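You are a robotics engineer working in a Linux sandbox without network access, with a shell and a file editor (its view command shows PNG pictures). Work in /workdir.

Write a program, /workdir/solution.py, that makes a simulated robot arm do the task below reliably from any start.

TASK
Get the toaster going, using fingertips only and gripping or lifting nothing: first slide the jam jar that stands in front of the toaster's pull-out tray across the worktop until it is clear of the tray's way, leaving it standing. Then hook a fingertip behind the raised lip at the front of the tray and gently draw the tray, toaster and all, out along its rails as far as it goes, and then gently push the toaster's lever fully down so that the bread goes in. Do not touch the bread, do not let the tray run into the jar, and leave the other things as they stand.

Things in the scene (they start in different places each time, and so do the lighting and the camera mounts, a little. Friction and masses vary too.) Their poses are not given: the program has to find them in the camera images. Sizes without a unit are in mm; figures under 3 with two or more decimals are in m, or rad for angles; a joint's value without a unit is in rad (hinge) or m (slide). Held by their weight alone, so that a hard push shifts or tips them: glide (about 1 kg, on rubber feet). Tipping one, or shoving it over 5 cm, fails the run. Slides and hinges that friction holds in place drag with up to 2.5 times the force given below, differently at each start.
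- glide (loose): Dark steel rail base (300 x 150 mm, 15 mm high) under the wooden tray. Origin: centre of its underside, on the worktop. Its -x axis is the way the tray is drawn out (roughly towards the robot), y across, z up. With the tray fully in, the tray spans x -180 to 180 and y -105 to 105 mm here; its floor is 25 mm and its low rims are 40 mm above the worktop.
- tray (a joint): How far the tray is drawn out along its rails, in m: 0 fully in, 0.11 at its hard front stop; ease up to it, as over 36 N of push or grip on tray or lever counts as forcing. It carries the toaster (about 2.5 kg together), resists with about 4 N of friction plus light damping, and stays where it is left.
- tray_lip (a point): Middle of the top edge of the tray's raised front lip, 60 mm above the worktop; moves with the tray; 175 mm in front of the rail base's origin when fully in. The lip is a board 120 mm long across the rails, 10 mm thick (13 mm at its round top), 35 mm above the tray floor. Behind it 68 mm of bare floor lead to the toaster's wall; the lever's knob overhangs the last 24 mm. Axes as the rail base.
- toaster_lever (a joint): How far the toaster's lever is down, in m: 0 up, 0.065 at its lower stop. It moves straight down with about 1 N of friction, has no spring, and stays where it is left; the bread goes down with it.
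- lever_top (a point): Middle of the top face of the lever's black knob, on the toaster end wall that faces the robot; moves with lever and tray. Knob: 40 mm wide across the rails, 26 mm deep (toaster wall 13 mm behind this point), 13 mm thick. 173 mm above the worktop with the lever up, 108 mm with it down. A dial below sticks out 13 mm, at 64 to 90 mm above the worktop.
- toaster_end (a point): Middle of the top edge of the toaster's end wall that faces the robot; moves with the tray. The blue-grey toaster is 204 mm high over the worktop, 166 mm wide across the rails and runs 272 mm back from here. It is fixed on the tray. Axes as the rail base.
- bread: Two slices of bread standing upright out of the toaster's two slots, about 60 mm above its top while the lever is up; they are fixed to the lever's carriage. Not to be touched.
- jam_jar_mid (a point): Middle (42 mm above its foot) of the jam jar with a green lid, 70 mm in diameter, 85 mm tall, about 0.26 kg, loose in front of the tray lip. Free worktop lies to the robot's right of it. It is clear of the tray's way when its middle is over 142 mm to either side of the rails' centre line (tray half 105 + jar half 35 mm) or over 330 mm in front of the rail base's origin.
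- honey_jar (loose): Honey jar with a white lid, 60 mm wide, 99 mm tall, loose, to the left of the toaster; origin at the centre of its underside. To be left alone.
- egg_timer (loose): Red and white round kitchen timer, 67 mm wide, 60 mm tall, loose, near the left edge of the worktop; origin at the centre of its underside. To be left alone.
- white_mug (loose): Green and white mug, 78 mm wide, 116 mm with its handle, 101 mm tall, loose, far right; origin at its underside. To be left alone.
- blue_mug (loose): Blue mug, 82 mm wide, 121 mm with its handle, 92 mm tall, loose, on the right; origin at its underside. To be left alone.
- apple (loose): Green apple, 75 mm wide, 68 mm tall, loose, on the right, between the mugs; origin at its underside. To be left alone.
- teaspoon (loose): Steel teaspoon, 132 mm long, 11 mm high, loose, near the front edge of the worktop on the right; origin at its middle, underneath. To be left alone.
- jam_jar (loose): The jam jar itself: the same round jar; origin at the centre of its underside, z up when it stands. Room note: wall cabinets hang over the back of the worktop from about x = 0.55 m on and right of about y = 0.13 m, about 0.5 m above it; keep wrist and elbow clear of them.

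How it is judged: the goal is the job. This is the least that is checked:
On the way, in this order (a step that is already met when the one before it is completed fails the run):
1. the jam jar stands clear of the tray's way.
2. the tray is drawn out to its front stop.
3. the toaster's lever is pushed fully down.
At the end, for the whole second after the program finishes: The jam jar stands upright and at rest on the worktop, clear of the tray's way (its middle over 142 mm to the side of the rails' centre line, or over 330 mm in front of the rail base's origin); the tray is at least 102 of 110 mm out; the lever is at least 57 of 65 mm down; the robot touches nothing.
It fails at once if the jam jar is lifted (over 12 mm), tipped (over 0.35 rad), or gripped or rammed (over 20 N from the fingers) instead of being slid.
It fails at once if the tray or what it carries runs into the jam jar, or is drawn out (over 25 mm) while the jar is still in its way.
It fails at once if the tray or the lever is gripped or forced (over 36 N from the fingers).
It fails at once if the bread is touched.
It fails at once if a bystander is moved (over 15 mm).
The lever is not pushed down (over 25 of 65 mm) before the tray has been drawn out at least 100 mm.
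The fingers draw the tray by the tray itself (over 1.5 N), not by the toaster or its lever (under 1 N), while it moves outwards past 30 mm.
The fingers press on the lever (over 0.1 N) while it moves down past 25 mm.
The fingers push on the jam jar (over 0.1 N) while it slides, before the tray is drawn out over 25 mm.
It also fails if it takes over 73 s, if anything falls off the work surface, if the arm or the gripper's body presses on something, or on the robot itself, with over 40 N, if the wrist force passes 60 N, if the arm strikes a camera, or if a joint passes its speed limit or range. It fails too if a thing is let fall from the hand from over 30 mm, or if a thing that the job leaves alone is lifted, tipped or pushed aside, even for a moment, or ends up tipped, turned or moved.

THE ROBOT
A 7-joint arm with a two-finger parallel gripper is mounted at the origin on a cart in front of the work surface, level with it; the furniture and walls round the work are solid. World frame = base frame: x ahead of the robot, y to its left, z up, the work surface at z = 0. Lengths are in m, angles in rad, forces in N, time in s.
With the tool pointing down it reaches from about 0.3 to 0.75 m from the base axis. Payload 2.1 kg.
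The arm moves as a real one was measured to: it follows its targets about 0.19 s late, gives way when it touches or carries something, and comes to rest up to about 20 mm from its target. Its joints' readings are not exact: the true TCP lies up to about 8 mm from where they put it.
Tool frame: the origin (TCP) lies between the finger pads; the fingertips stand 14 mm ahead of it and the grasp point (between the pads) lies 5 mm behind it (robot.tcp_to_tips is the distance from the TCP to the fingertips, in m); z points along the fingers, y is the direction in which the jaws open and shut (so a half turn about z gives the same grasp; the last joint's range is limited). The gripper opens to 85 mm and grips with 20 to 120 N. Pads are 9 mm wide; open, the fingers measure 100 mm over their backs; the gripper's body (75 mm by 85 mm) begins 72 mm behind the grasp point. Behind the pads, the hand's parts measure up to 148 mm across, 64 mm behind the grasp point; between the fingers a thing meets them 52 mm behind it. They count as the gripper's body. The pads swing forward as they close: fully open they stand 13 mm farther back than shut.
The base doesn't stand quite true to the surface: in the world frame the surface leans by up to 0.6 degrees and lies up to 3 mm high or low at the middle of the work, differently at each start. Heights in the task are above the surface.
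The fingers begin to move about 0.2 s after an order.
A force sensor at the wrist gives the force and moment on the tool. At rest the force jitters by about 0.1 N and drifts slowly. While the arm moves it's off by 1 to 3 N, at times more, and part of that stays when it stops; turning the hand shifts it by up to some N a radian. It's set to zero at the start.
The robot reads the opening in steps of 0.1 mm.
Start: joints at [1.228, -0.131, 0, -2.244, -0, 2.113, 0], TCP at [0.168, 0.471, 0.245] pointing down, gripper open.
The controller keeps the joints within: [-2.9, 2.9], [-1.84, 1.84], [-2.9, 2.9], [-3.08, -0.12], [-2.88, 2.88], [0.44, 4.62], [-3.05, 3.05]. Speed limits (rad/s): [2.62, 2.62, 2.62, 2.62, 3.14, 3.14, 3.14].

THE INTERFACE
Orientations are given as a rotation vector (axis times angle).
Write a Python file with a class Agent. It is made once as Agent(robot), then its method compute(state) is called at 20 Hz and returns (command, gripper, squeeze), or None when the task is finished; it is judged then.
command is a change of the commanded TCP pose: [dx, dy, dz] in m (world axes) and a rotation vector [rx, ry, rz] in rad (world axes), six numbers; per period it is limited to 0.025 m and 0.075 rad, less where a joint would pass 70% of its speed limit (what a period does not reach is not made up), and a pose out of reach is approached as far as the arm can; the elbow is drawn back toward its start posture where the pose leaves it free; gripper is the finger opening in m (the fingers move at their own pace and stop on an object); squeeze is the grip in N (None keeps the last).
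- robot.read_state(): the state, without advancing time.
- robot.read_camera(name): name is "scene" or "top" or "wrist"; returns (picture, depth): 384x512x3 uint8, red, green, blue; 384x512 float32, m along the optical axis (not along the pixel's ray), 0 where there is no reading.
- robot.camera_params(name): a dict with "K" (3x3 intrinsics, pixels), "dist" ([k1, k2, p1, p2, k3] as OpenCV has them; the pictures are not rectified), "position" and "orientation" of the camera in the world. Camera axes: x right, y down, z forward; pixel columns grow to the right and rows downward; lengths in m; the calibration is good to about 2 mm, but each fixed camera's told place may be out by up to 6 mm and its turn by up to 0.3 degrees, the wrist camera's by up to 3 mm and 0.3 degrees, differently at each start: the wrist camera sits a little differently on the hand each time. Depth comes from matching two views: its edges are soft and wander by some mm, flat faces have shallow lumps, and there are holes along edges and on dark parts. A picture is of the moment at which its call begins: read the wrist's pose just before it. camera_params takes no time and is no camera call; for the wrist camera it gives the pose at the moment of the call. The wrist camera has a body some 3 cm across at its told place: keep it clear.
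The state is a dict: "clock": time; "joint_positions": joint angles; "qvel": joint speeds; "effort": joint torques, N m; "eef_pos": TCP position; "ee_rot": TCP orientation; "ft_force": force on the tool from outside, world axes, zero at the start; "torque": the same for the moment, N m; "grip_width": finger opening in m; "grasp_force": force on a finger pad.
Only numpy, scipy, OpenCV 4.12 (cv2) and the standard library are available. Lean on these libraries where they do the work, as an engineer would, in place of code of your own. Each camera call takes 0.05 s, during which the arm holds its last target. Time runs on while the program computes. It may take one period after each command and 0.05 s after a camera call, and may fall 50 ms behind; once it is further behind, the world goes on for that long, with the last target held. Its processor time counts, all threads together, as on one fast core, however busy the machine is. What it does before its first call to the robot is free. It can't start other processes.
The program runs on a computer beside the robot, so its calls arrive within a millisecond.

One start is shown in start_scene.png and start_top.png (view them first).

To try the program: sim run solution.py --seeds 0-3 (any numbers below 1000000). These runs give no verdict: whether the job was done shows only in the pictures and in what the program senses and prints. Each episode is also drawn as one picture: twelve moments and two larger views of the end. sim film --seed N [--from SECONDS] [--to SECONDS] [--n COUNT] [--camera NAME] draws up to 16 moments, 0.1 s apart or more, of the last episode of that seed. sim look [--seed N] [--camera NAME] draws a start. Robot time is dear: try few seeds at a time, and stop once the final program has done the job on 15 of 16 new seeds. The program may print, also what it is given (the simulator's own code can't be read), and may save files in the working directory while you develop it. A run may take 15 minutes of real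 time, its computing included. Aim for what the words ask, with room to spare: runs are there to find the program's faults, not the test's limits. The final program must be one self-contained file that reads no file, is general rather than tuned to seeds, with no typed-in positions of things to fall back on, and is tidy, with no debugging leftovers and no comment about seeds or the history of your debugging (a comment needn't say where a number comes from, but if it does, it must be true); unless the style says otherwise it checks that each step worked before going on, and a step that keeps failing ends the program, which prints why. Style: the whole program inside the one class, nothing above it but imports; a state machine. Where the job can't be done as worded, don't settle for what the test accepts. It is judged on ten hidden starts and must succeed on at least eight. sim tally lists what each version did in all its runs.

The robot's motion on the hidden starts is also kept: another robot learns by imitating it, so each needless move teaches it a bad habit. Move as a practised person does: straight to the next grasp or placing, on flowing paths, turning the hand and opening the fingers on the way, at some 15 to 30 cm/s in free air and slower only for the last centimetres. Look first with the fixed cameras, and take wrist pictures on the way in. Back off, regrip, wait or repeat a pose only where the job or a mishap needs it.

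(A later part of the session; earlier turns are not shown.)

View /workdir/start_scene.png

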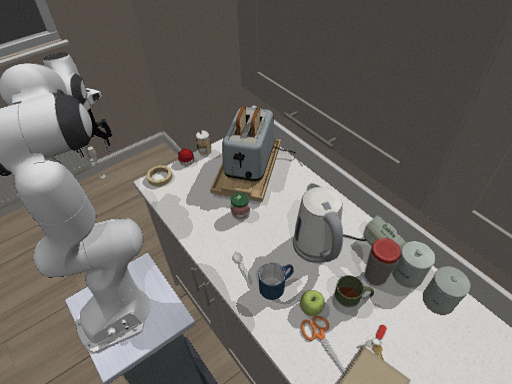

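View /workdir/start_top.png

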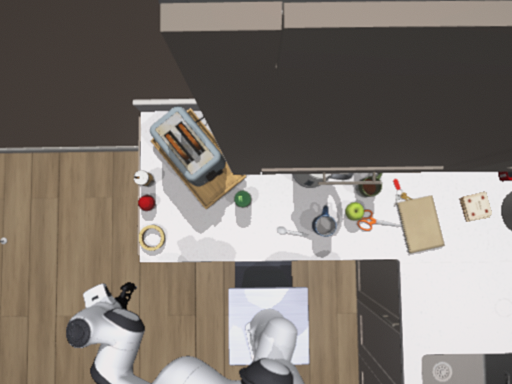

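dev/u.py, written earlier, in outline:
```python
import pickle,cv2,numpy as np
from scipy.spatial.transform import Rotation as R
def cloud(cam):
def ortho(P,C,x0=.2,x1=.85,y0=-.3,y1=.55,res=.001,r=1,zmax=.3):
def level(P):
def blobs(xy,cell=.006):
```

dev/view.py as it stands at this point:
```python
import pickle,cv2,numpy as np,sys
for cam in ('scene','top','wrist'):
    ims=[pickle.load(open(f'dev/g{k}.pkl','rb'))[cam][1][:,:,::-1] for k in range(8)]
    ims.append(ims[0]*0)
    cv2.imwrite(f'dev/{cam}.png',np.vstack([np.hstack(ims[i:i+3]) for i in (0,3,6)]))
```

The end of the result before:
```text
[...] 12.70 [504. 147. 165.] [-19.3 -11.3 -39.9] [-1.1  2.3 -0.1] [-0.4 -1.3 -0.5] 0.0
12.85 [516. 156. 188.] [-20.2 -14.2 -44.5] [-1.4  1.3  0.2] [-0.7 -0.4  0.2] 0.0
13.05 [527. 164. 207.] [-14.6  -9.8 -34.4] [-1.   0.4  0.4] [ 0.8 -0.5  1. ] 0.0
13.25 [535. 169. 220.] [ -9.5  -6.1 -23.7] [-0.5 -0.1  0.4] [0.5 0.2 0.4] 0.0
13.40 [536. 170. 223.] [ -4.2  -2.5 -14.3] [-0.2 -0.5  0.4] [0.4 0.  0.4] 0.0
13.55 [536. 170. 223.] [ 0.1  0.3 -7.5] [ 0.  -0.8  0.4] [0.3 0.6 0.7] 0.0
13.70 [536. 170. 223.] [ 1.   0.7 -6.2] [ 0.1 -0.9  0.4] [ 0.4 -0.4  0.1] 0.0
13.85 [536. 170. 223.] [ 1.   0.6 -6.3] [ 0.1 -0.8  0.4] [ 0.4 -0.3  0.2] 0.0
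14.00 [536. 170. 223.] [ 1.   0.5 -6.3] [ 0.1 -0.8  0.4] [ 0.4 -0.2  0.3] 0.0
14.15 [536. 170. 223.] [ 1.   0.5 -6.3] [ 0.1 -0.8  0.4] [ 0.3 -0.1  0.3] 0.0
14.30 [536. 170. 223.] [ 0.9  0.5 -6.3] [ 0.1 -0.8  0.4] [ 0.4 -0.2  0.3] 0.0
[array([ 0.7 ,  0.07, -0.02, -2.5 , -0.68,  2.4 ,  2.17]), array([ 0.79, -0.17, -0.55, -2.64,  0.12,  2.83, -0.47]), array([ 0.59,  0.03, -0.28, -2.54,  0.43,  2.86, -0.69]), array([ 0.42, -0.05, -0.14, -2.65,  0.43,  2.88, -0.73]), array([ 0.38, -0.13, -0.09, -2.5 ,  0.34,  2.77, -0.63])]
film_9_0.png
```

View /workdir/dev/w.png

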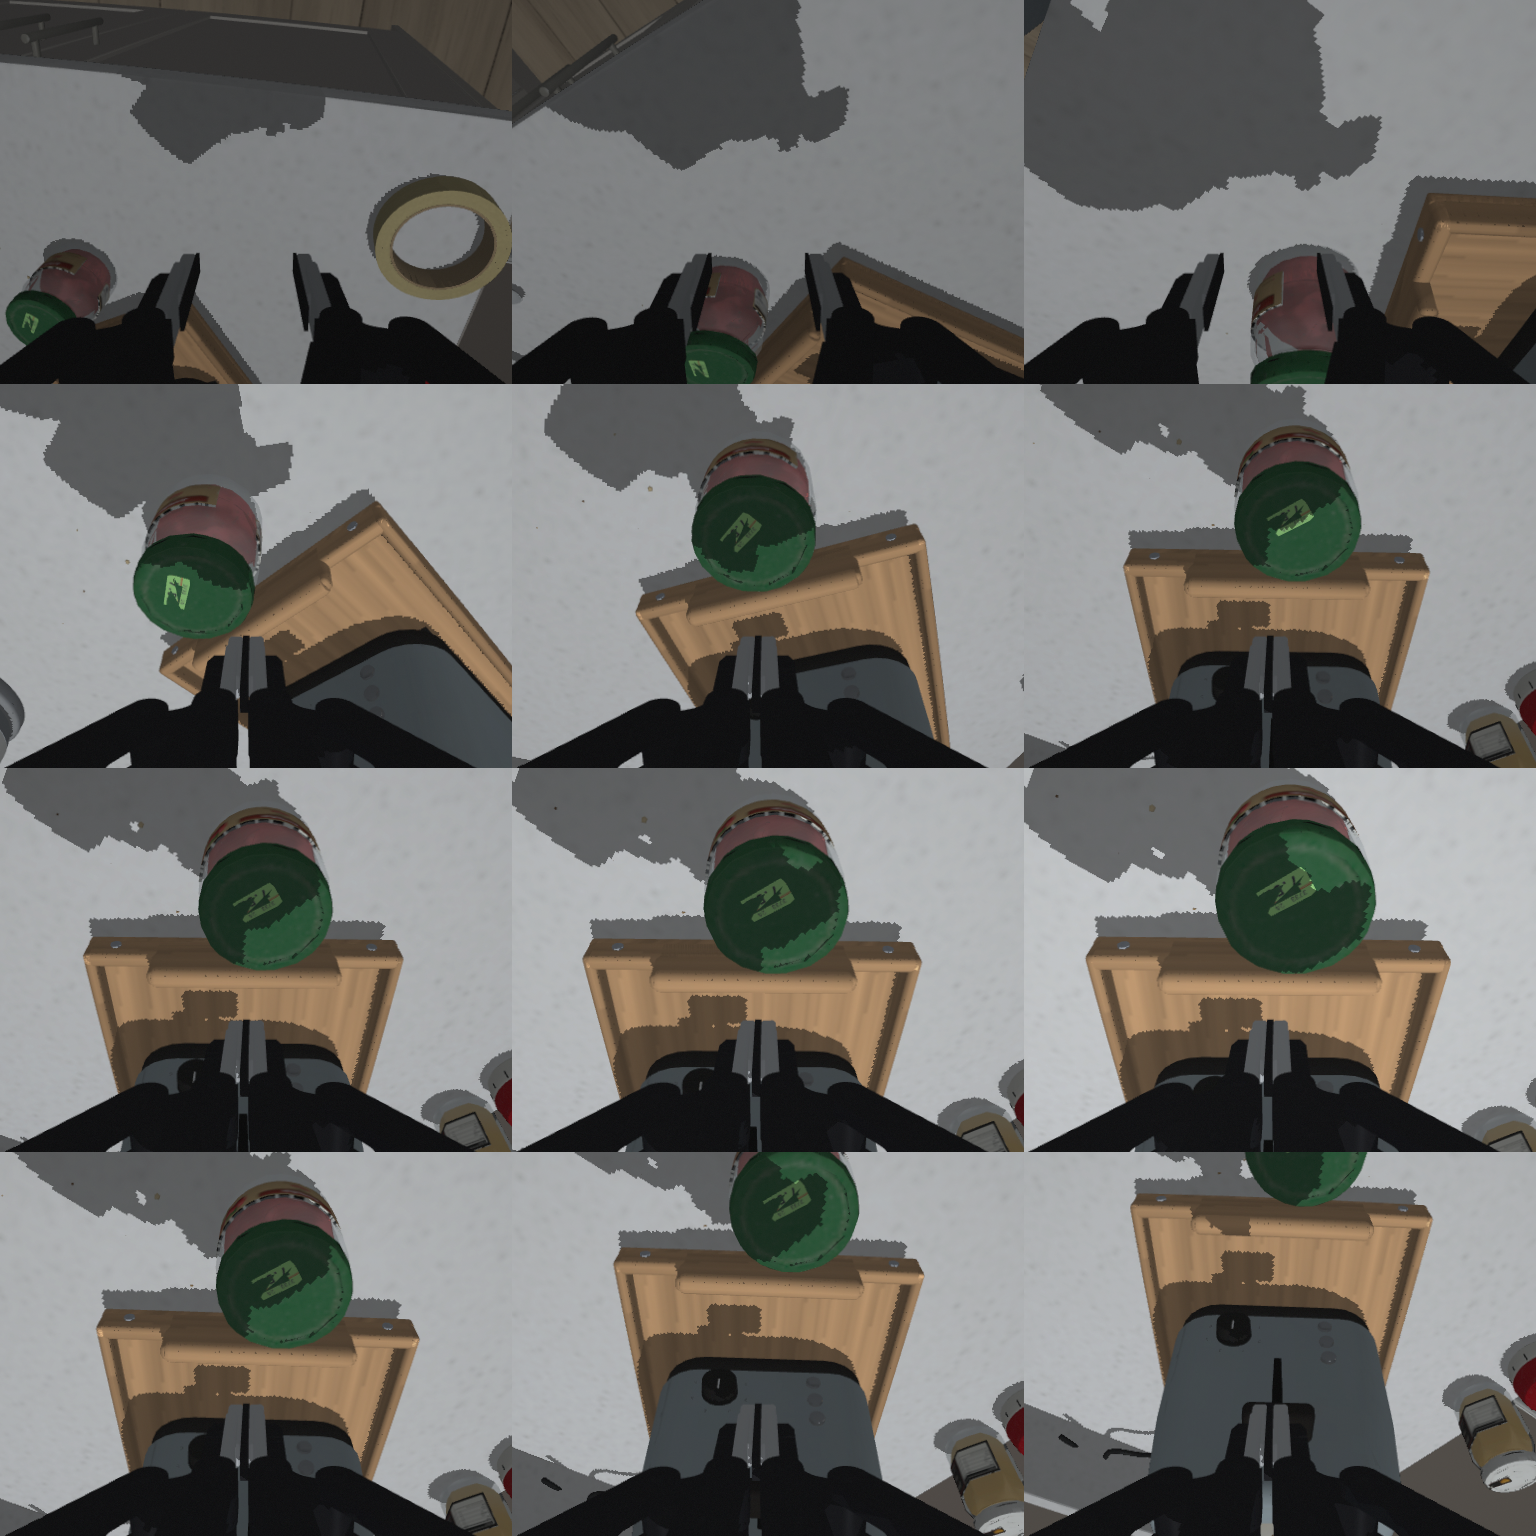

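```bash
cd /workdir; cat > dev/v5.py <<'E'
from u import *
log,pics=pickle.load(open('dev/probe.pkl','rb'))
lip=np.array([.525,.162]);an=np.radians(35);M=np.array([[np.cos(an),np.sin(an)],[-np.sin(an),np.cos(an)]])
def plot(u,v,C,ur,vr,s=2500):
    im=np.full((int((vr[1]-vr[0])*s),int((ur[1]-ur[0])*s),3),255,np.uint8)
    for g in np.arange(-.3,.3,.02):
        c=(200,200,200) if abs(g)>1e-6 else (0,0,255)
        cv2.line(im,(int((g-ur[0])*s),0),(int((g-ur[0])*s),9999),c);cv2.line(im,(0,int((vr[1]-g)*s)),(9999,int((vr[1]-g)*s)),c)
    x=((u-ur[0])*s).astype(int);y=((vr[1]-v)*s).astype(int);k=(x>=0)&(y>=0)&(x<im.shape[1])&(y<im.shape[0])
    im[y[k],x[k]]=C[k][:,::-1]*.7
    return im
if __name__=='__main__':
  rows=[]
  for i in (1,2,5,14):
    P,C=cloud(pics[i][1]);P,c,sd=level(P);print(c,sd)
    P[:,:2]=(P[:,:2]-lip)@M.T
    k=abs(P[:,1]+.03*(i>2)-.02*(i<3))<.04;k2=P[:,2]>.012
    rows.append(np.hstack([plot(P[k,0],P[k,2],C[k],(-.12,.14),(-.01,.23),2000),plot(P[k2,0],P[k2,1],C[k2],(-.12,.14),(-.12,.12),2000)]))
  cv2.imwrite('dev/o.png',np.vstack([np.hstack(rows[:2]),np.hstack(rows[2:])]))
  out=[]
  for i in (0,2,5):
    st=pics[i][0];P,C=cloud(pics[i][1]);Q=R.from_rotvec(st['ee_rot']).inv().apply(P-st['eef_pos']);k=Q[:,2]<.03
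    out.append(np.hstack([plot(Q[k,1],Q[k,2],C[k],(-.08,.08),(-.08,.04),4000),plot(Q[k,0],Q[k,2],C[k],(-.04,.04),(-.08,.04),4000)]))
  cv2.imwrite('dev/f.png',np.vstack(out[1:]))
E
python3 dev/v5.py
```

View /workdir/dev/o.png

View /workdir/dev/f.png

View /workdir/pics/film_9_0.png

```text
[0.0069517  0.00735738 0.00273318] 0.0006880073348764155
[0.00622406 0.00657755 0.00262082] 0.0006184593949951593
[0.0129156  0.00130701 0.00083695] 0.0007293216699063766
[0.01334326 0.00272322 0.00043723] 0.0008222543504747403
```

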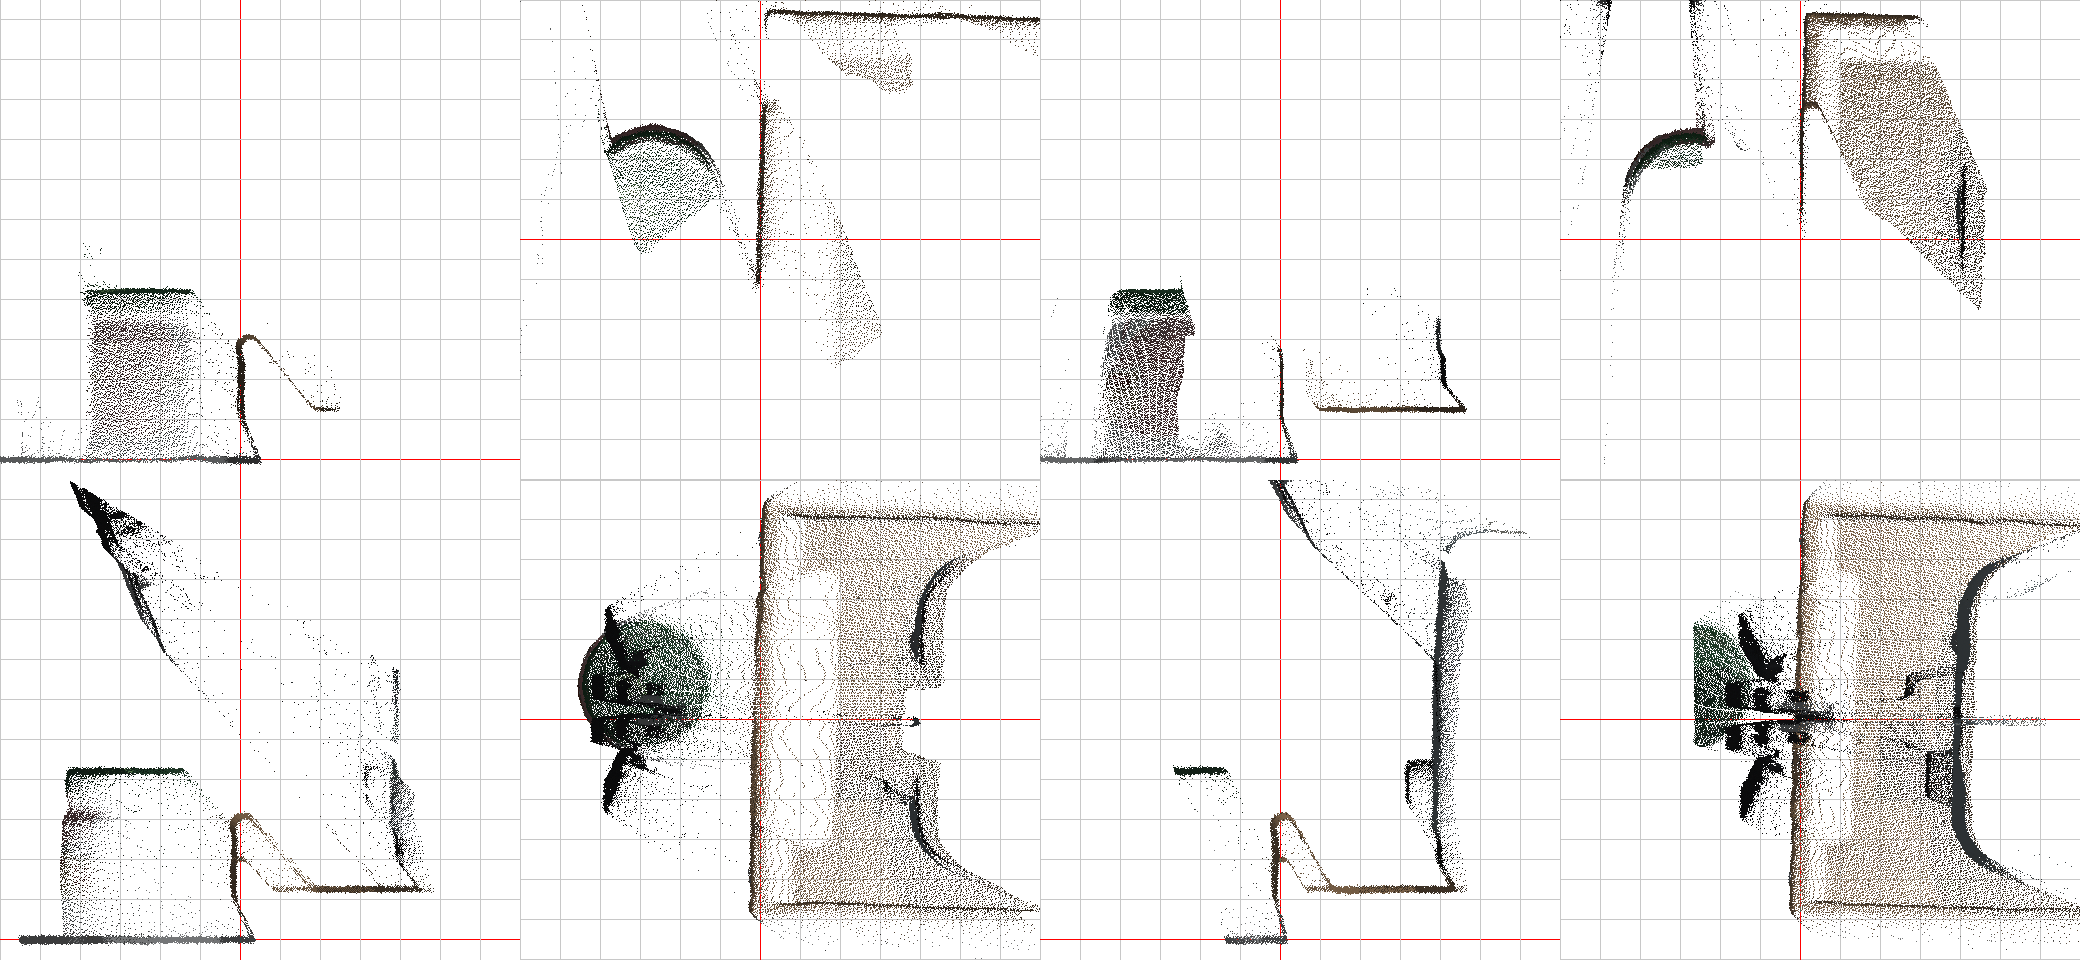

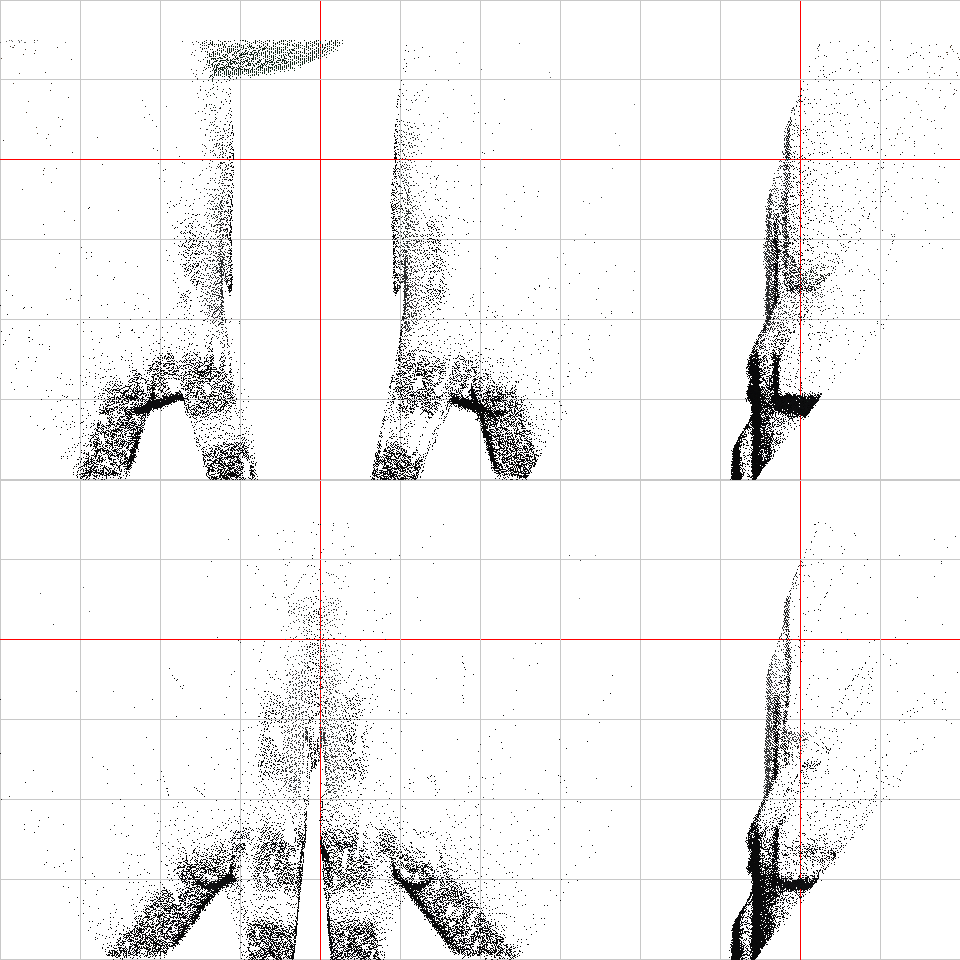

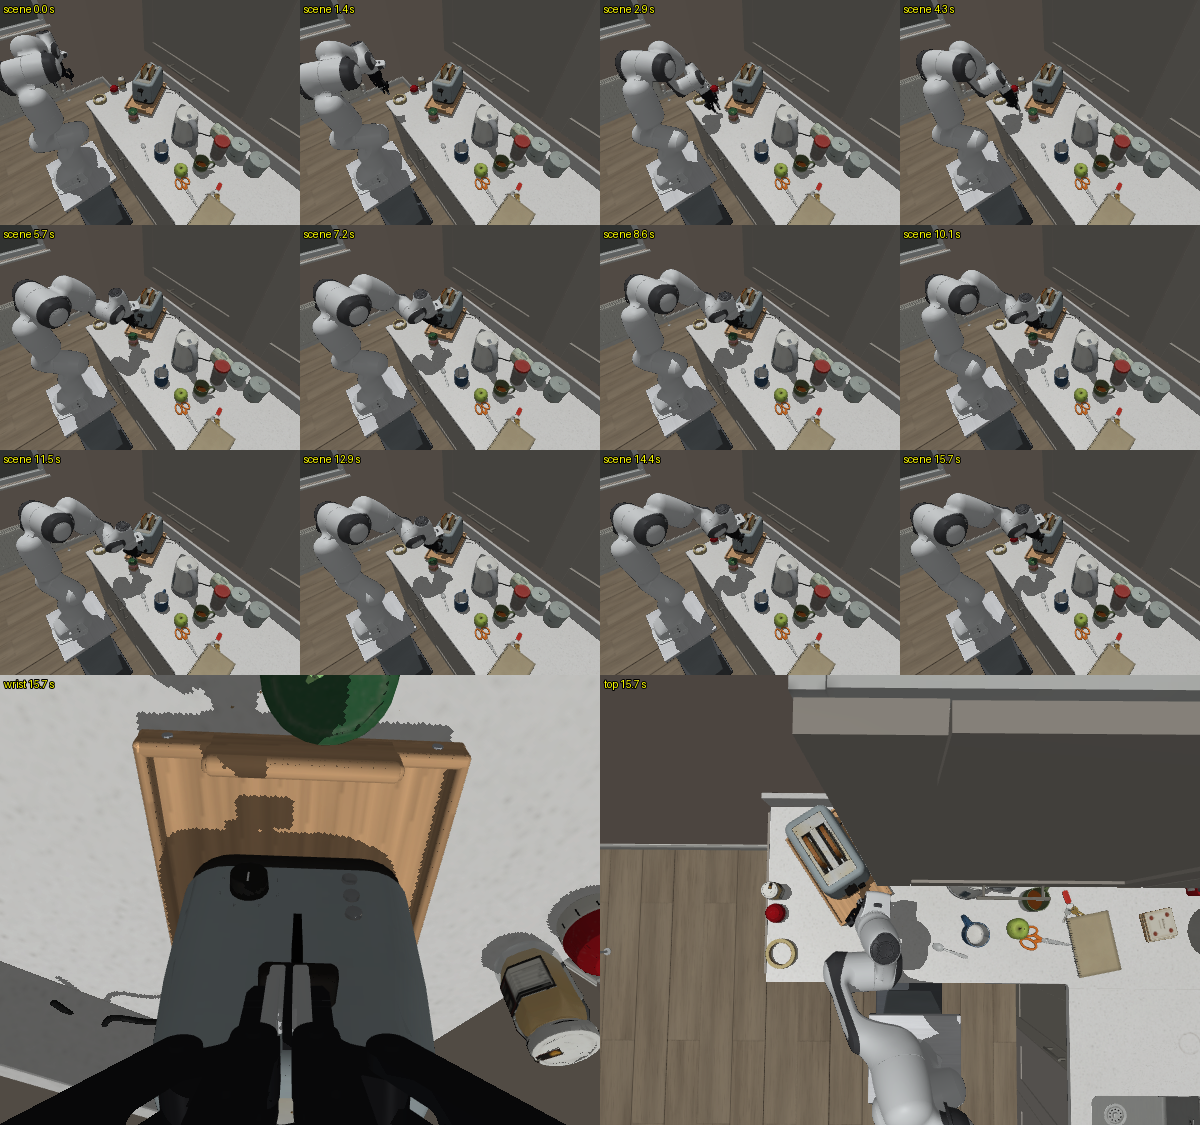

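```bash
cd /workdir; cat > solution.py <<'E'
import cv2
import numpy as np
from scipy.interpolate import BSpline
from scipy.optimize import least_squares
from scipy.spatial.transform import Rotation


class Agent:
    """Slides the jam jar aside, draws the toaster's tray out and presses its lever.

    States: survey, reach_jar, push_jar, reach_lip, pull_tray, reach_lever, press_lever,
    withdraw. Each has a plan_ method, called on entry, and a run_ method, called every
    period, which returns the name of the next state or None to stay.

    Places are given in the tray frame (back, left, up): its origin lies on the worktop
    under the middle of the lip, and "back" runs along the rails towards the toaster.
    Paths are those of the point between the fingertips. Units are m, rad, N and s.
    """

    # The things.
    JAR_RADIUS = 0.035
    JAR_HEIGHT = 0.085
    TRAY_HALF_WIDTH = 0.105
    TRAY_FRONT = -0.005
    TRAY_RIM_MIDDLE = 0.101
    TRAY_TRAVEL = 0.110
    TOASTER_FRONT = 0.073
    TOASTER_LENGTH = 0.272
    TOASTER_WIDTH = 0.166
    TOASTER_HEIGHT = 0.204
    KNOB_BACK = 0.060
    KNOB_HEIGHT = 0.173
    LEVER_TRAVEL = 0.065

    # The hand leans back at each job, so that only the fingertips come near the thing.
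    PUSH_LEAN = 0.35
    HOOK_LEAN = 0.30
    PRESS_LEAN = 0.44
    PUSH_OPENING = 0.040    # two fingertips, apart, keep the round jar on course
    PUSH_REACH = 0.033      # from the fingertips to the middle of the jar they push
    PUSH_HEIGHT = 0.020
    PUSH_SLANT = 0.05       # away from the tray's front
    JAR_GOAL = 0.170        # to the right of the rails' centre line
    JAR_CLEAR = 0.150
    HOOK_HEIGHT = 0.039
    HOOK_TOUCH = 0.016      # "back" of the fingertips when they bear on the lip
    HOOK_GAP = 0.011
    SQUEEZE = 20.0

    # Motion and forces.
    PERIOD = 0.05
    LAG = 0.19
    AIR_SPEED = 0.26
    CREEP_SPEED = 0.018
    ACCELERATION = 0.5
    TURN_RATE = 1.3
    OVERRUN = 0.020         # how far a stroke may go on past the expected stop
    STOP_FORCE = 3.0        # above the sliding drag
    BUMP_FORCE = 10.0
    PULL_FORCE_LIMIT = 22.0
    PRESS_FORCE_LIMIT = 14.0
    MAX_RETRIES = 2

    def __init__(self, robot):
        self.robot = robot
        self.rays = {name: self.pixel_rays(name) for name in ("top", "scene", "wrist")}
        self.state = None
        self.retries = {}
        self.opening = self.PUSH_OPENING
        self.way_out = []
        self.looks = []
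        self.trim = np.zeros(6)

    # ------------------------------------------------------------------ state machine

    def compute(self, state):
        self.sense(state)
        if self.state is None:
            self.sent_position, self.sent_rotation = state["eef_pos"].copy(), self.rotation
            self.restart_reference()
            self.enter("survey")
        following = getattr(self, "run_" + self.state)()
        if following == "end":
            return None
        if following:
            self.enter(following)
        return self.servo(), self.opening, self.SQUEEZE

    def enter(self, name):
        self.state, self.entered = name, self.clock
        self.looks = []
        getattr(self, "plan_" + name)()

    def retry(self, name, reason):
        """Goes to the state that repeats a failed step, or ends if it keeps failing."""
        self.retries[name] = self.retries.get(name, 0) + 1
        if self.retries[name] > self.MAX_RETRIES:
            print(f"Giving up: {reason}.")
            return "end"
        print(f"Trying again: {reason}.")
        return name

    def plan_survey(self):
        self.hold()

    def run_survey(self):
        if not self.survey():
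            return self.retry("survey", "the fixed cameras do not show the toaster and the jar")
        return "reach_jar"

    def plan_reach_jar(self):
        self.opening = self.PUSH_OPENING
        ahead, up = self.push_direction(), self.axes[:, 2]
        start = self.push_start()
        self.plan_path([start - 0.08 * ahead + 0.09 * up, start - 0.03 * ahead, start],
                       {0.0: 0.05, 0.02: 0.07, 0.12: self.AIR_SPEED},
                       self.hand_rotation(ahead, self.PUSH_LEAN))
        self.looks = [0.09, 0.035]

    def run_reach_jar(self):
        if self.bumped():
            return self.retry("reach_jar", "the hand met something on its way to the jar")
        if self.look_due():
            planned = self.push_start()
            points = self.wrist_points()
            self.sight_tray(points)
            if not self.sight_jar(points):
                return self.retry("reach_jar", "the wrist camera does not show the jar")
            self.shift_path(self.push_start() - planned)
        return "push_jar" if self.path_done() else None

    def plan_push_jar(self):
        ahead = self.push_direction()
        distance = (self.JAR_GOAL + self.to_tray(self.jar)[1]) / np.cos(self.PUSH_SLANT)
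        self.jar = self.jar + distance * ahead
        end = self.jar - self.PUSH_REACH * ahead + self.PUSH_HEIGHT * self.axes[:, 2]
        self.plan_path([end], {0.0: 0.0, 0.004: 0.04, 0.03: 0.10,
                               max(distance - 0.02, 0.031): 0.10, max(distance, 0.032): 0.05})

    def run_push_jar(self):
        ahead, up = self.push_direction(), self.axes[:, 2]
        if np.linalg.norm(self.force) > self.BUMP_FORCE:
            print("Giving up: the jar does not slide freely.")
            return "end"
        if not self.path_done():
            return None
        self.way_out = [self.reference - 0.02 * ahead + 0.01 * up,
                        self.reference - 0.05 * ahead + 0.10 * up]
        self.jar_checked = False
        return "reach_lip"

    def plan_reach_lip(self):
        hand = self.hand_rotation(self.axes[:, 0], self.HOOK_LEAN)
        fingers, hook = hand.apply([0, 0, 1]), self.hook_point()
        self.plan_path([hook - 0.09 * fingers, hook],
                       {0.0: 0.0, 0.003: 0.04, 0.03: 0.08, 0.10: self.AIR_SPEED}, hand)
        self.looks = [0.055] if self.jar_checked else [self.remaining[0] - 0.04, 0.055]

    def run_reach_lip(self):
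        if self.bumped():
            return self.retry("reach_lip", "the hand met something on its way to the lip")
        if self.look_due():
            planned = self.hook_point()
            points = self.wrist_points()
            if not self.jar_checked:
                self.jar_checked, self.opening = True, 0.0
                if not self.sight_jar(points):
                    print("Giving up: the jar is not standing where it was pushed.")
                    return "end"
            elif not self.sight_tray(points):
                return self.retry("reach_lip", "the wrist camera does not show the tray")
            if -self.to_tray(self.jar)[1] < self.JAR_CLEAR:
                self.way_out = [self.above_jar_height(self.reference)]
                return self.retry("reach_jar", "the jar is still in the tray's way")
            self.shift_path(self.hook_point() - planned)
        if not self.path_done():
            return None
        if self.tray_out == 0.0:
            print(f"The jar stands {-1000 * self.to_tray(self.jar)[1]:.0f} mm off the centre line.")
        return "pull_tray"

    def plan_pull_tray(self):
        touch = self.to_world(self.HOOK_TOUCH, 0.0, self.HOOK_HEIGHT)
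        self.plan_stroke(touch, -self.axes[:, 0], self.TRAY_TRAVEL - self.tray_out, 0.08)

    def run_pull_tray(self):
        if not self.stroke_over(self.PULL_FORCE_LIMIT):
            return None
        back, up = self.axes[:, 0], self.axes[:, 2]
        drawn = max(self.stroke_travel(), 0.0) if self.stop_felt else 0.0
        self.expected_origin = self.origin - self.stroke_travel() * back
        self.unload()
        self.way_out = [self.reference + 0.008 * back, self.reference + 0.004 * back + 0.07 * up]
        self.origin_before_pull, self.origin = self.origin, self.expected_origin
        return "reach_lever"

    def plan_reach_lever(self):
        self.plan_path([self.to_world(0.015, 0.0, self.KNOB_HEIGHT + 0.035),
                        self.to_world(self.KNOB_BACK, 0.0, self.KNOB_HEIGHT + 0.035),
                        self.knob_point() + 0.008 * self.axes[:, 2]],
                       {0.0: 0.04, 0.02: 0.06, 0.09: self.AIR_SPEED},
                       self.hand_rotation(self.axes[:, 0], self.PRESS_LEAN))
        self.looks = [0.075]

    def run_reach_lever(self):
        if self.bumped():
            return self.retry("reach_lever", "the hand met something on its way to the lever")
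        if self.look_due():
            planned = self.knob_point()
            if not self.sight_tray(self.wrist_points()):
                return self.retry("reach_lever", "the wrist camera does not show the tray")
            self.tray_out += (self.origin_before_pull - self.origin) @ self.axes[:, 0]
            self.origin_before_pull = self.origin
            if self.tray_out < self.TRAY_TRAVEL - 0.006:
                return self.retry("reach_lip", f"the tray is only {1000 * self.tray_out:.0f} mm out")
            print(f"The tray is {1000 * self.tray_out:.0f} mm out.")
            self.shift_path(self.knob_point() - planned)
        return "press_lever" if self.path_done() else None

    def plan_press_lever(self):
        self.plan_stroke(self.knob_point(), -self.axes[:, 2], self.LEVER_TRAVEL, 0.06)

    def run_press_lever(self):
        if not self.stroke_over(self.PRESS_FORCE_LIMIT):
            return None
        down = self.stroke_travel()
        self.unload()
        self.way_out = [self.reference + 0.02 * self.axes[:, 2]]
        if not self.stop_felt or abs(down - self.LEVER_TRAVEL) > 0.007:
            return self.retry("reach_lever", f"the press ended {1000 * down:.0f} mm down, off the stop")
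        print(f"The lever is at its stop, {1000 * down:.0f} mm down.")
        return "withdraw"

    def plan_withdraw(self):
        self.plan_path([self.to_world(0.015, 0.0, self.KNOB_HEIGHT - 0.015)], {0.0: 0.0, 0.03: 0.15})

    def run_withdraw(self):
        if not self.path_done() or np.linalg.norm(self.tip - self.reference) > 0.01:
            return None
        if self.bread_shows():
            return self.retry("reach_lever", "the bread still stands out of the toaster")
        print("The bread is in.")
        return "end"

    # ------------------------------------------------------------------------- places

    def to_world(self, back, left, up):
        return self.origin + self.axes @ [back, left, up]

    def to_tray(self, points):
        return (points - self.origin) @ self.axes

    def hand_rotation(self, ahead, lean):
        """Fingers down, leaning their tips towards `ahead`, with the wrist camera behind."""
        down = -self.axes[:, 2]
        upright = Rotation.from_matrix(np.column_stack([ahead, np.cross(down, ahead), down]))
        return upright * Rotation.from_rotvec([0.0, lean, 0.0])

    def push_direction(self):
        return self.axes @ [-np.sin(self.PUSH_SLANT), -np.cos(self.PUSH_SLANT), 0.0]

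    def push_start(self):
        back, left, _ = self.to_tray(self.jar - (self.PUSH_REACH + 0.012) * self.push_direction())
        return self.to_world(back, left, self.PUSH_HEIGHT)

    def hook_point(self):
        return self.to_world(self.HOOK_TOUCH + self.HOOK_GAP, 0.0, self.HOOK_HEIGHT)

    def knob_point(self):
        return self.to_world(self.KNOB_BACK, 0.0, self.KNOB_HEIGHT + 0.002)

    def above_jar_height(self, point):
        back, left, up = self.to_tray(point)
        return self.to_world(back, left, max(up, self.JAR_HEIGHT + 0.05))

    # ------------------------------------------------------------------------- motion

    def sense(self, state):
        self.clock, self.force = state["clock"], state["ft_force"]
        self.rotation = Rotation.from_rotvec(state["ee_rot"])
        self.tip = state["eef_pos"] + self.rotation.apply([0, 0, self.robot.tcp_to_tips])

    def restart_reference(self):
        """Takes the hand's measured pose as the start of the next path."""
        self.reference, self.reference_rotation, self.speed = self.tip, self.rotation, 0.0
        self.history = [(self.clock, self.tip, self.rotation)]
        sent_tip = self.sent_position + self.sent_rotation.apply([0, 0, self.robot.tcp_to_tips])
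        self.correction = np.r_[sent_tip - self.tip,
                                (self.sent_rotation * self.rotation.inv()).as_rotvec()]

    def hold(self):
        self.path, self.turns = self.reference[None], [self.reference_rotation]
        self.remaining, self.step = np.zeros(1), 0

    def plan_path(self, corners, speeds, rotation=None):
        """Lays a rounded path along the way out and the corners, one point per period.

        `speeds` maps the distance left to go to the speed there. The hand turns to
        `rotation` on the way and has finished turning shortly before the end.
        """
        corners = np.vstack([self.reference, *self.way_out, *corners])
        self.way_out = []
        degree = min(2, len(corners) - 1)
        knots = np.pad(np.linspace(0, 1, len(corners) - degree + 1), degree, mode="edge")
        spline, u = BSpline(knots, corners, degree), np.linspace(0, 1, 240)
        curve, tangent = spline(u), spline(u, 1)
        along = np.r_[0, np.cumsum(np.linalg.norm(np.diff(curve, axis=0), axis=1))]
        radius = np.linalg.norm(tangent, axis=1) ** 3 / (
            np.linalg.norm(np.cross(tangent, spline(u, 2)), axis=1) + 1e-9)
        limit = np.interp(along[-1] - along, list(speeds), list(speeds.values())) ** 2
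        limit = np.minimum(limit, self.ACCELERATION * radius)
        limit[0] = self.speed ** 2
        speed = np.sqrt((limit + 2 * self.ACCELERATION * abs(along[:, None] - along)).min(axis=1))
        times = np.r_[0, np.cumsum(np.diff(along) / np.maximum((speed[1:] + speed[:-1]) / 2, 0.01))]

        turn = np.zeros(3) if rotation is None else (rotation * self.reference_rotation.inv()).as_rotvec()
        turn_share, turn_ramp = 0.88, 0.22
        turn_time = np.linalg.norm(turn) / self.TURN_RATE / (turn_share - turn_ramp)
        steps = int(np.ceil(max(times[-1], turn_time) / self.PERIOD)) + 1
        phase = np.arange(1, steps + 1) / steps
        turned = np.cumsum(np.interp(phase, [0, turn_ramp, turn_share - turn_ramp, turn_share], [0, 1, 1, 0]))
        self.turns = Rotation.from_rotvec(np.outer(turned / turned[-1], turn)) * self.reference_rotation
        self.path = spline(np.interp(phase * times[-1], times, u))
        self.remaining = along[-1] - np.interp(phase * times[-1], times, along)
        self.step = 0

    def shift_path(self, shift):
        """Eases the rest of the path over to where a new picture puts its goal."""
        count = len(self.path) - self.step
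        blend = np.minimum(np.arange(1, count + 1) / np.clip(count, 1, 7), 1.0)
        self.path[self.step:] += np.outer(blend, shift)

    def path_done(self):
        return self.step >= len(self.path)

    def look_due(self):
        """True once as the distance left to go passes each of the marks in `looks`."""
        if self.looks and (self.path_done() or self.remaining[self.step] <= self.looks[0]):
            self.looks.pop(0)
            return True
        return False

    def servo(self):
        """Advances along the path; a PI correction takes out the arm's friction and sag."""
        previous = self.reference
        if not self.path_done():
            self.reference, self.reference_rotation = self.path[self.step], self.turns[self.step]
            self.step += 1
        self.speed = np.linalg.norm(self.reference - previous) / self.PERIOD
        self.history = self.history[-20:] + [(self.clock, self.reference, self.reference_rotation)]
        _, due, due_rotation = min(self.history, key=lambda past: abs(self.clock - self.LAG - past[0]))
        error = np.r_[due - self.tip, (due_rotation * self.rotation.inv()).as_rotvec()]
        self.trim += np.repeat([4.0, 1.0], 3) * error * self.PERIOD
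        self.trim = np.clip(self.trim, -np.repeat([0.045, 0.15], 3), np.repeat([0.045, 0.15], 3))
        wanted = self.trim + np.repeat([0.6, 0.0], 3) * error
        self.correction += self.capped(wanted - self.correction, 0.006, 0.01)

        rotation = Rotation.from_rotvec(self.correction[3:]) * self.reference_rotation
        position = self.reference + self.correction[:3] - rotation.apply([0, 0, self.robot.tcp_to_tips])
        command = self.capped(np.r_[position - self.sent_position,
                                    (rotation * self.sent_rotation.inv()).as_rotvec()], 0.024, 0.074)
        self.sent_position = self.sent_position + command[:3]
        self.sent_rotation = Rotation.from_rotvec(command[3:]) * self.sent_rotation
        return command

    @staticmethod
    def capped(twist, length, angle):
        return np.r_[twist[:3] * length / max(np.linalg.norm(twist[:3]), length),
                     twist[3:] * angle / max(np.linalg.norm(twist[3:]), angle)]

    def bumped(self):
        """Notices an unexpected contact in free air, and sets the way out back along the path."""
        if self.clock - self.entered < 0.6 or np.linalg.norm(self.force) < self.BUMP_FORCE:
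            return False
        self.way_out = [self.history[0][1]]
        self.trim = np.zeros(6)
        self.restart_reference()
        return True

    def plan_stroke(self, touch, direction, length, speed):
        """Plans a straight stroke that meets a slide at `touch` and creeps up to its stop."""
        self.touch, self.direction, self.length = touch, direction, length
        self.free_trim, self.drags, self.travels = self.trim.copy(), [], []
        marks = self.OVERRUN + np.minimum([0.006, 0.028, max(length - 0.015, 0.03), np.inf], length)
        self.plan_path([touch + (length + self.OVERRUN) * direction],
                       dict(zip(marks, [self.CREEP_SPEED, speed, speed, 0.04])))

    def stroke_travel(self):
        return (self.tip - self.touch) @ self.direction

    def stroke_over(self, force_limit):
        """True when the stop is felt, the force is too high or the stroke has run out."""
        travel, resistance = self.stroke_travel(), -self.force @ self.direction
        self.travels.append(travel)
        if travel < self.length - 0.012 or not self.drags:
            self.drags.append(resistance)
        stalled = travel - self.travels[-3:][0] < 0.0012
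        self.stop_felt = (stalled and travel > self.length - 0.012
                          and resistance > np.median(self.drags[-10:]) + self.STOP_FORCE)
        return self.stop_felt or np.linalg.norm(self.force) > force_limit or self.path_done()

    def unload(self):
        """Drops the part of the correction that was bearing on the slide."""
        self.trim = self.free_trim
        self.trim[:3] -= (self.trim[:3] @ self.direction) * self.direction
        self.restart_reference()

    # --------------------------------------------------------------------- perception

    def pixel_rays(self, name):
        params = self.robot.camera_params(name)
        stride = 2 if name == "wrist" else 1
        pixels = np.stack(np.meshgrid(np.arange(0, 512, stride), np.arange(0, 384, stride)), axis=-1)
        flat = cv2.undistortPoints(pixels.reshape(-1, 1, 2).astype(np.float32), params["K"], params["dist"])
        return np.dstack([flat.reshape(pixels.shape), np.ones(pixels.shape[:2])])

    def camera_points(self, name):
        """A camera's depth picture as world points, without the smeared edges."""
        params, rays = self.robot.camera_params(name), self.rays[name]
        _, depth = self.robot.read_camera(name)
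        sound = (depth > 0) & (cv2.morphologyEx(depth, cv2.MORPH_GRADIENT, np.ones((3, 3))) < 0.03 * depth)
        stride = len(depth) // len(rays)
        depth, sound = depth[::stride, ::stride], sound[::stride, ::stride]
        return Rotation.from_rotvec(params["orientation"]).apply(rays[sound] * depth[sound, None]) + params["position"]

    def wrist_points(self):
        """The wrist camera's points without the hand; levels the tray frame on them."""
        state = self.robot.read_state()
        points = self.camera_points("wrist")
        x, y, z = Rotation.from_rotvec(state["ee_rot"]).inv().apply(points - state["eef_pos"]).T
        hand = (abs(x) < 0.022) & (z < 0.022) & (abs(y) > state["grip_width"] / 2 - 0.004)
        points = points[~hand]
        plane = self.fit_worktop(points)
        if plane is not None:
            self.set_frame(self.origin, self.axes[:, 0], plane)
        return points

    @staticmethod
    def fit_worktop(points):
        """The worktop's plane as (p, q, r) in z = p x + q y + r, or None."""
        reach = np.hypot(points[:, 0], points[:, 1])
        near = points[(abs(points[:, 2]) < 0.025) & (reach > 0.3) & (reach < 0.8)][::4]
        if len(near) < 200:
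            return None
        design = np.c_[near[:, :2], np.ones(len(near))]
        plane = np.array([0.0, 0.0, np.percentile(near[:, 2], 35)])
        for tolerance in (0.010, 0.005, 0.003):
            inliers = abs(near[:, 2] - design @ plane) < tolerance
            plane = np.linalg.lstsq(design[inliers], near[inliers, 2], rcond=None)[0]
        return plane if np.hypot(*plane[:2]) < 0.04 else None

    def set_frame(self, lip, heading, plane):
        up = np.r_[-plane[:2], 1.0]
        back = np.r_[heading[:2], heading[:2] @ plane[:2]]
        up, back = up / np.linalg.norm(up), back / np.linalg.norm(back)
        self.origin = np.r_[lip[:2], lip[:2] @ plane[:2] + plane[2]]
        self.axes = np.column_stack([back, np.cross(up, back), up])

    @staticmethod
    def patches(xy):
        """Splits points, seen from above, into solid patches."""
        if len(xy) == 0:
            return []
        cells = tuple(((xy - xy.min(axis=0)) / 0.006).astype(int).T + 2)
        grid = np.zeros(np.max(cells, axis=1) + 3, np.uint8)
        grid[cells] = 1
        count, labels = cv2.connectedComponents(cv2.morphologyEx(grid, cv2.MORPH_OPEN, np.ones((3, 3))))
        return [xy[labels[cells] == label].astype(np.float32) for label in range(1, count)]

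    def survey(self):
        """Finds the toaster's top, and the jar's lid in front of it, with the fixed cameras."""
        clouds = [self.camera_points(name) for name in ("top", "scene")]
        planes = [self.fit_worktop(cloud) for cloud in clouds]
        if any(plane is None for plane in planes):
            return False
        xy = np.vstack(clouds)[:, :2]
        height = np.concatenate([cloud @ np.r_[-plane[:2], 1] - plane[2] for cloud, plane in zip(clouds, planes)])
        reach = np.hypot(*xy.T)

        size = [self.TOASTER_WIDTH, self.TOASTER_LENGTH]
        tops = xy[(abs(height - self.TOASTER_HEIGHT + 0.004) < 0.015) & (reach > 0.3) & (reach < 1.0)]
        boxes = [cv2.minAreaRect(patch) for patch in self.patches(tops)]
        boxes = [box for box in boxes if abs(np.sort(box[1]) - size).max() < 0.04]
        if len(boxes) != 1:
            return False
        middle, sides, degrees = boxes[0]
        angle = np.radians(degrees + (90 if sides[0] < sides[1] else 0))
        heading = np.array([np.cos(angle), np.sin(angle)])
        heading *= np.sign(heading @ middle)
        lip = middle - (self.TOASTER_LENGTH / 2 + self.TOASTER_FRONT) * heading
        self.set_frame(lip, heading, np.mean(planes, axis=0))

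        local = (xy[abs(height - self.JAR_HEIGHT) < 0.012] - lip) @ self.axes[:2, :2]
        in_the_way = (local[:, 0] > -0.2) & (local[:, 0] < 0.0) & (abs(local[:, 1]) < 0.18)
        circles = [cv2.minEnclosingCircle(patch) for patch in self.patches(local[in_the_way])]
        lids = [middle for middle, radius in circles if abs(radius - self.JAR_RADIUS) < 0.012]
        if len(lids) != 1:
            return False
        self.jar = self.to_world(*lids[0], 0.0)
        self.tray_out = 0.0
        return True

    def sight_jar(self, points):
        """Refines the jar's place by fitting a circle to its wall."""
        local, guess = self.to_tray(points), self.to_tray(self.jar)[:2]
        back, left, up = local.T
        tray = (back > self.TRAY_FRONT - 0.007) & (abs(left) < self.TRAY_HALF_WIDTH + 0.007)
        near = np.linalg.norm(local[:, :2] - guess, axis=1) < self.JAR_RADIUS + 0.03
        wall = local[near & ~tray & (up > 0.012) & (up < 0.055), :2]
        if len(wall) < 80:
            return False
        fit = least_squares(lambda middle: np.linalg.norm(wall - middle, axis=1) - self.JAR_RADIUS,
                            guess, loss="cauchy", f_scale=0.002, max_nfev=25)
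        if np.median(abs(fit.fun)) > 0.002:
            return False
        self.jar = self.to_world(*fit.x, 0.0)
        return True

    def sight_tray(self, points):
        """Refines the tray frame from the tray's front face and side rims."""
        local = self.to_tray(points)
        back, left, up = local.T
        off_jar = np.linalg.norm(local[:, :2] - self.to_tray(self.jar)[:2], axis=1) > self.JAR_RADIUS + 0.012
        face = local[off_jar & (abs(back - self.TRAY_FRONT) < 0.025) & (abs(left) < 0.08)
                     & (up > 0.029) & (up < 0.037), :2]
        if len(face) < 30 or np.ptp(face[:, 1]) < 0.05:
            return False
        line = least_squares(lambda c: face[:, 0] - c[0] - c[1] * face[:, 1],
                             [np.median(face[:, 0]), 0.0], loss="cauchy", f_scale=0.001, max_nfev=25)
        offset, slope = line.x
        if np.median(abs(line.fun)) > 0.002 or abs(slope) > 0.15:
            return False
        self.origin = self.to_world(offset - self.TRAY_FRONT, 0.0, 0.0)
        self.axes = self.axes @ Rotation.from_rotvec([0, 0, -np.arctan(slope)]).as_matrix()

        back, left, up = self.to_tray(points).T
        rims = left[(back > 0.012) & (back < 0.06) & (abs(up - 0.04) < 0.004)
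                    & (abs(abs(left) - self.TRAY_RIM_MIDDLE) < 0.025)]
        shifts = [np.median(rims[rims * side > 0]) - side * self.TRAY_RIM_MIDDLE
                  for side in (-1, 1) if np.sum(rims * side > 0) > 20]
        if shifts:
            self.origin = self.to_world(0.0, np.mean(shifts), 0.0)
        return True

    def bread_shows(self):
        back, left, up = self.to_tray(self.camera_points("scene")).T
        slots = (abs(back - self.TOASTER_FRONT - self.TOASTER_LENGTH / 2) < 0.09) & (abs(left) < 0.06)
        return np.sum(slots & (up > self.TOASTER_HEIGHT + 0.025) & (up < self.TOASTER_HEIGHT + 0.07)) > 25
E
cat > dev/off.py <<'E'
import sys,time;sys.path.insert(0,'/workdir')
from u import *
from solution import Agent
class Rb:
    tcp_to_tips=.014
    def __init__(s,d):s.d=d
    def camera_params(s,n):return s.d[n][0]
    def read_camera(s,n):return s.d[n][1:]
    def read_state(s):return s.d['st']
def show(a):return f"lip {a.origin.round(4)} yaw {np.degrees(np.arctan2(a.axes[1,0],a.axes[0,0])):.1f} jar {a.to_tray(a.jar).round(4)}"
if __name__=='__main__':
  for k in range(7,-1,-1):
    d=pickle.load(open(f'dev/g{k}.pkl','rb'));t0=time.process_time();a=Agent(Rb(d));t=time.process_time();ok=a.survey();t2=time.process_time()
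    back,left,up=a.to_tray(a.camera_points('scene')).T
    print(k,ok,show(a),round(t-t0,3),round(t2-t,3),a.bread_shows(),np.sum((abs(back-.209)<.09)&(abs(left)<.06)&(up>.229)&(up<.274)))
  log,pics=pickle.load(open('dev/probe.pkl','rb'))
  for st,w in pics:
    a.survey();d['st']=st;d['wrist']=w;t=time.process_time();P=a.wrist_points();r=a.sight_tray(P),a.sight_jar(P);print(r,show(a),round(time.process_time()-t,3))
E
OMP_NUM_THREADS=1 OPENBLAS_NUM_THREADS=1 python3 dev/off.py
```

```text
7 True lip [0.5484 0.178  0.0026] yaw 41.7 jar [-0.0826 -0.0128  0.    ] 0.045 0.044 True 93
6 True lip [0.5197 0.1564 0.0065] yaw 38.7 jar [-0.0605  0.0193 -0.    ] 0.035 0.032 True 103
5 True lip [ 5.365e-01  2.051e-01 -5.000e-04] yaw 37.6 jar [-0.0733  0.0037  0.    ] 0.036 0.028 True 128
4 True lip [0.5285 0.1537 0.002 ] yaw 37.9 jar [-0.0658  0.0064 -0.    ] 0.037 0.032 True 127
3 True lip [5.205e-01 1.201e-01 3.000e-04] yaw 45.2 jar [-0.0663 -0.0143 -0.    ] 0.036 0.026 True 76
2 True lip [ 0.5066  0.1443 -0.0027] yaw 40.6 jar [-0.0705 -0.0058  0.    ] 0.036 0.022 True 105
1 True lip [ 0.5052  0.1675 -0.    ] yaw 34.3 jar [-0.0616 -0.0242 -0.    ] 0.033 0.023 True 129
0 True lip [0.5186 0.1618 0.0073] yaw 33.8 jar [-0.0544  0.0214  0.    ] 0.036 0.024 True 135
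(False, True) lip [0.5186 0.1618 0.0082] yaw 33.8 jar [-0.0475  0.0173 -0.    ] 0.011
(True, True) lip [0.5228 0.1751 0.0076] yaw 33.2 jar [-0.0589  0.007  -0.    ] 0.013
(True, True) lip [0.5239 0.1738 0.007 ] yaw 34.0 jar [-0.0594  0.0079  0.    ] 0.014
(True, True) lip [0.5234 0.1731 0.0078] yaw 33.0 jar [-0.0589  0.0069 -0.    ] 0.013
(True, True) lip [0.5247 0.1707 0.0079] yaw 33.0 jar [-0.0587  0.0088 -0.    ] 0.012
(True, True) lip [0.5249 0.169  0.0078] yaw 32.8 jar [-0.0589  0.0089  0.    ] 0.011
(True, True) lip [0.5247 0.1691 0.0078] yaw 33.0 jar [-0.0587  0.0093 -0.    ] 0.011
(True, True) lip [0.5246 0.1692 0.0077] yaw 33.1 jar [-0.0587  0.0092 -0.    ] 0.012
(True, True) lip [0.5246 0.1692 0.0074] yaw 33.1 jar [-0.0587  0.0098  0.    ] 0.012
(True, True) lip [0.5246 0.1695 0.0074] yaw 33.0 jar [-0.0588  0.0093  0.    ] 0.012
(True, True) lip [0.5244 0.1696 0.0075] yaw 33.1 jar [-0.059   0.0092  0.    ] 0.013
(True, True) lip [0.5244 0.1696 0.0076] yaw 33.0 jar [-0.059   0.0095  0.    ] 0.013
(True, True) lip [0.5245 0.1698 0.0077] yaw 32.9 jar [-0.0589  0.0089 -0.    ] 0.012
(True, False) lip [0.5246 0.1695 0.0079] yaw 32.9 jar [-0.064   0.0174  0.0002] 0.01
(True, False) lip [0.5251 0.169  0.0079] yaw 33.1 jar [-0.064   0.0184  0.0002] 0.01
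```

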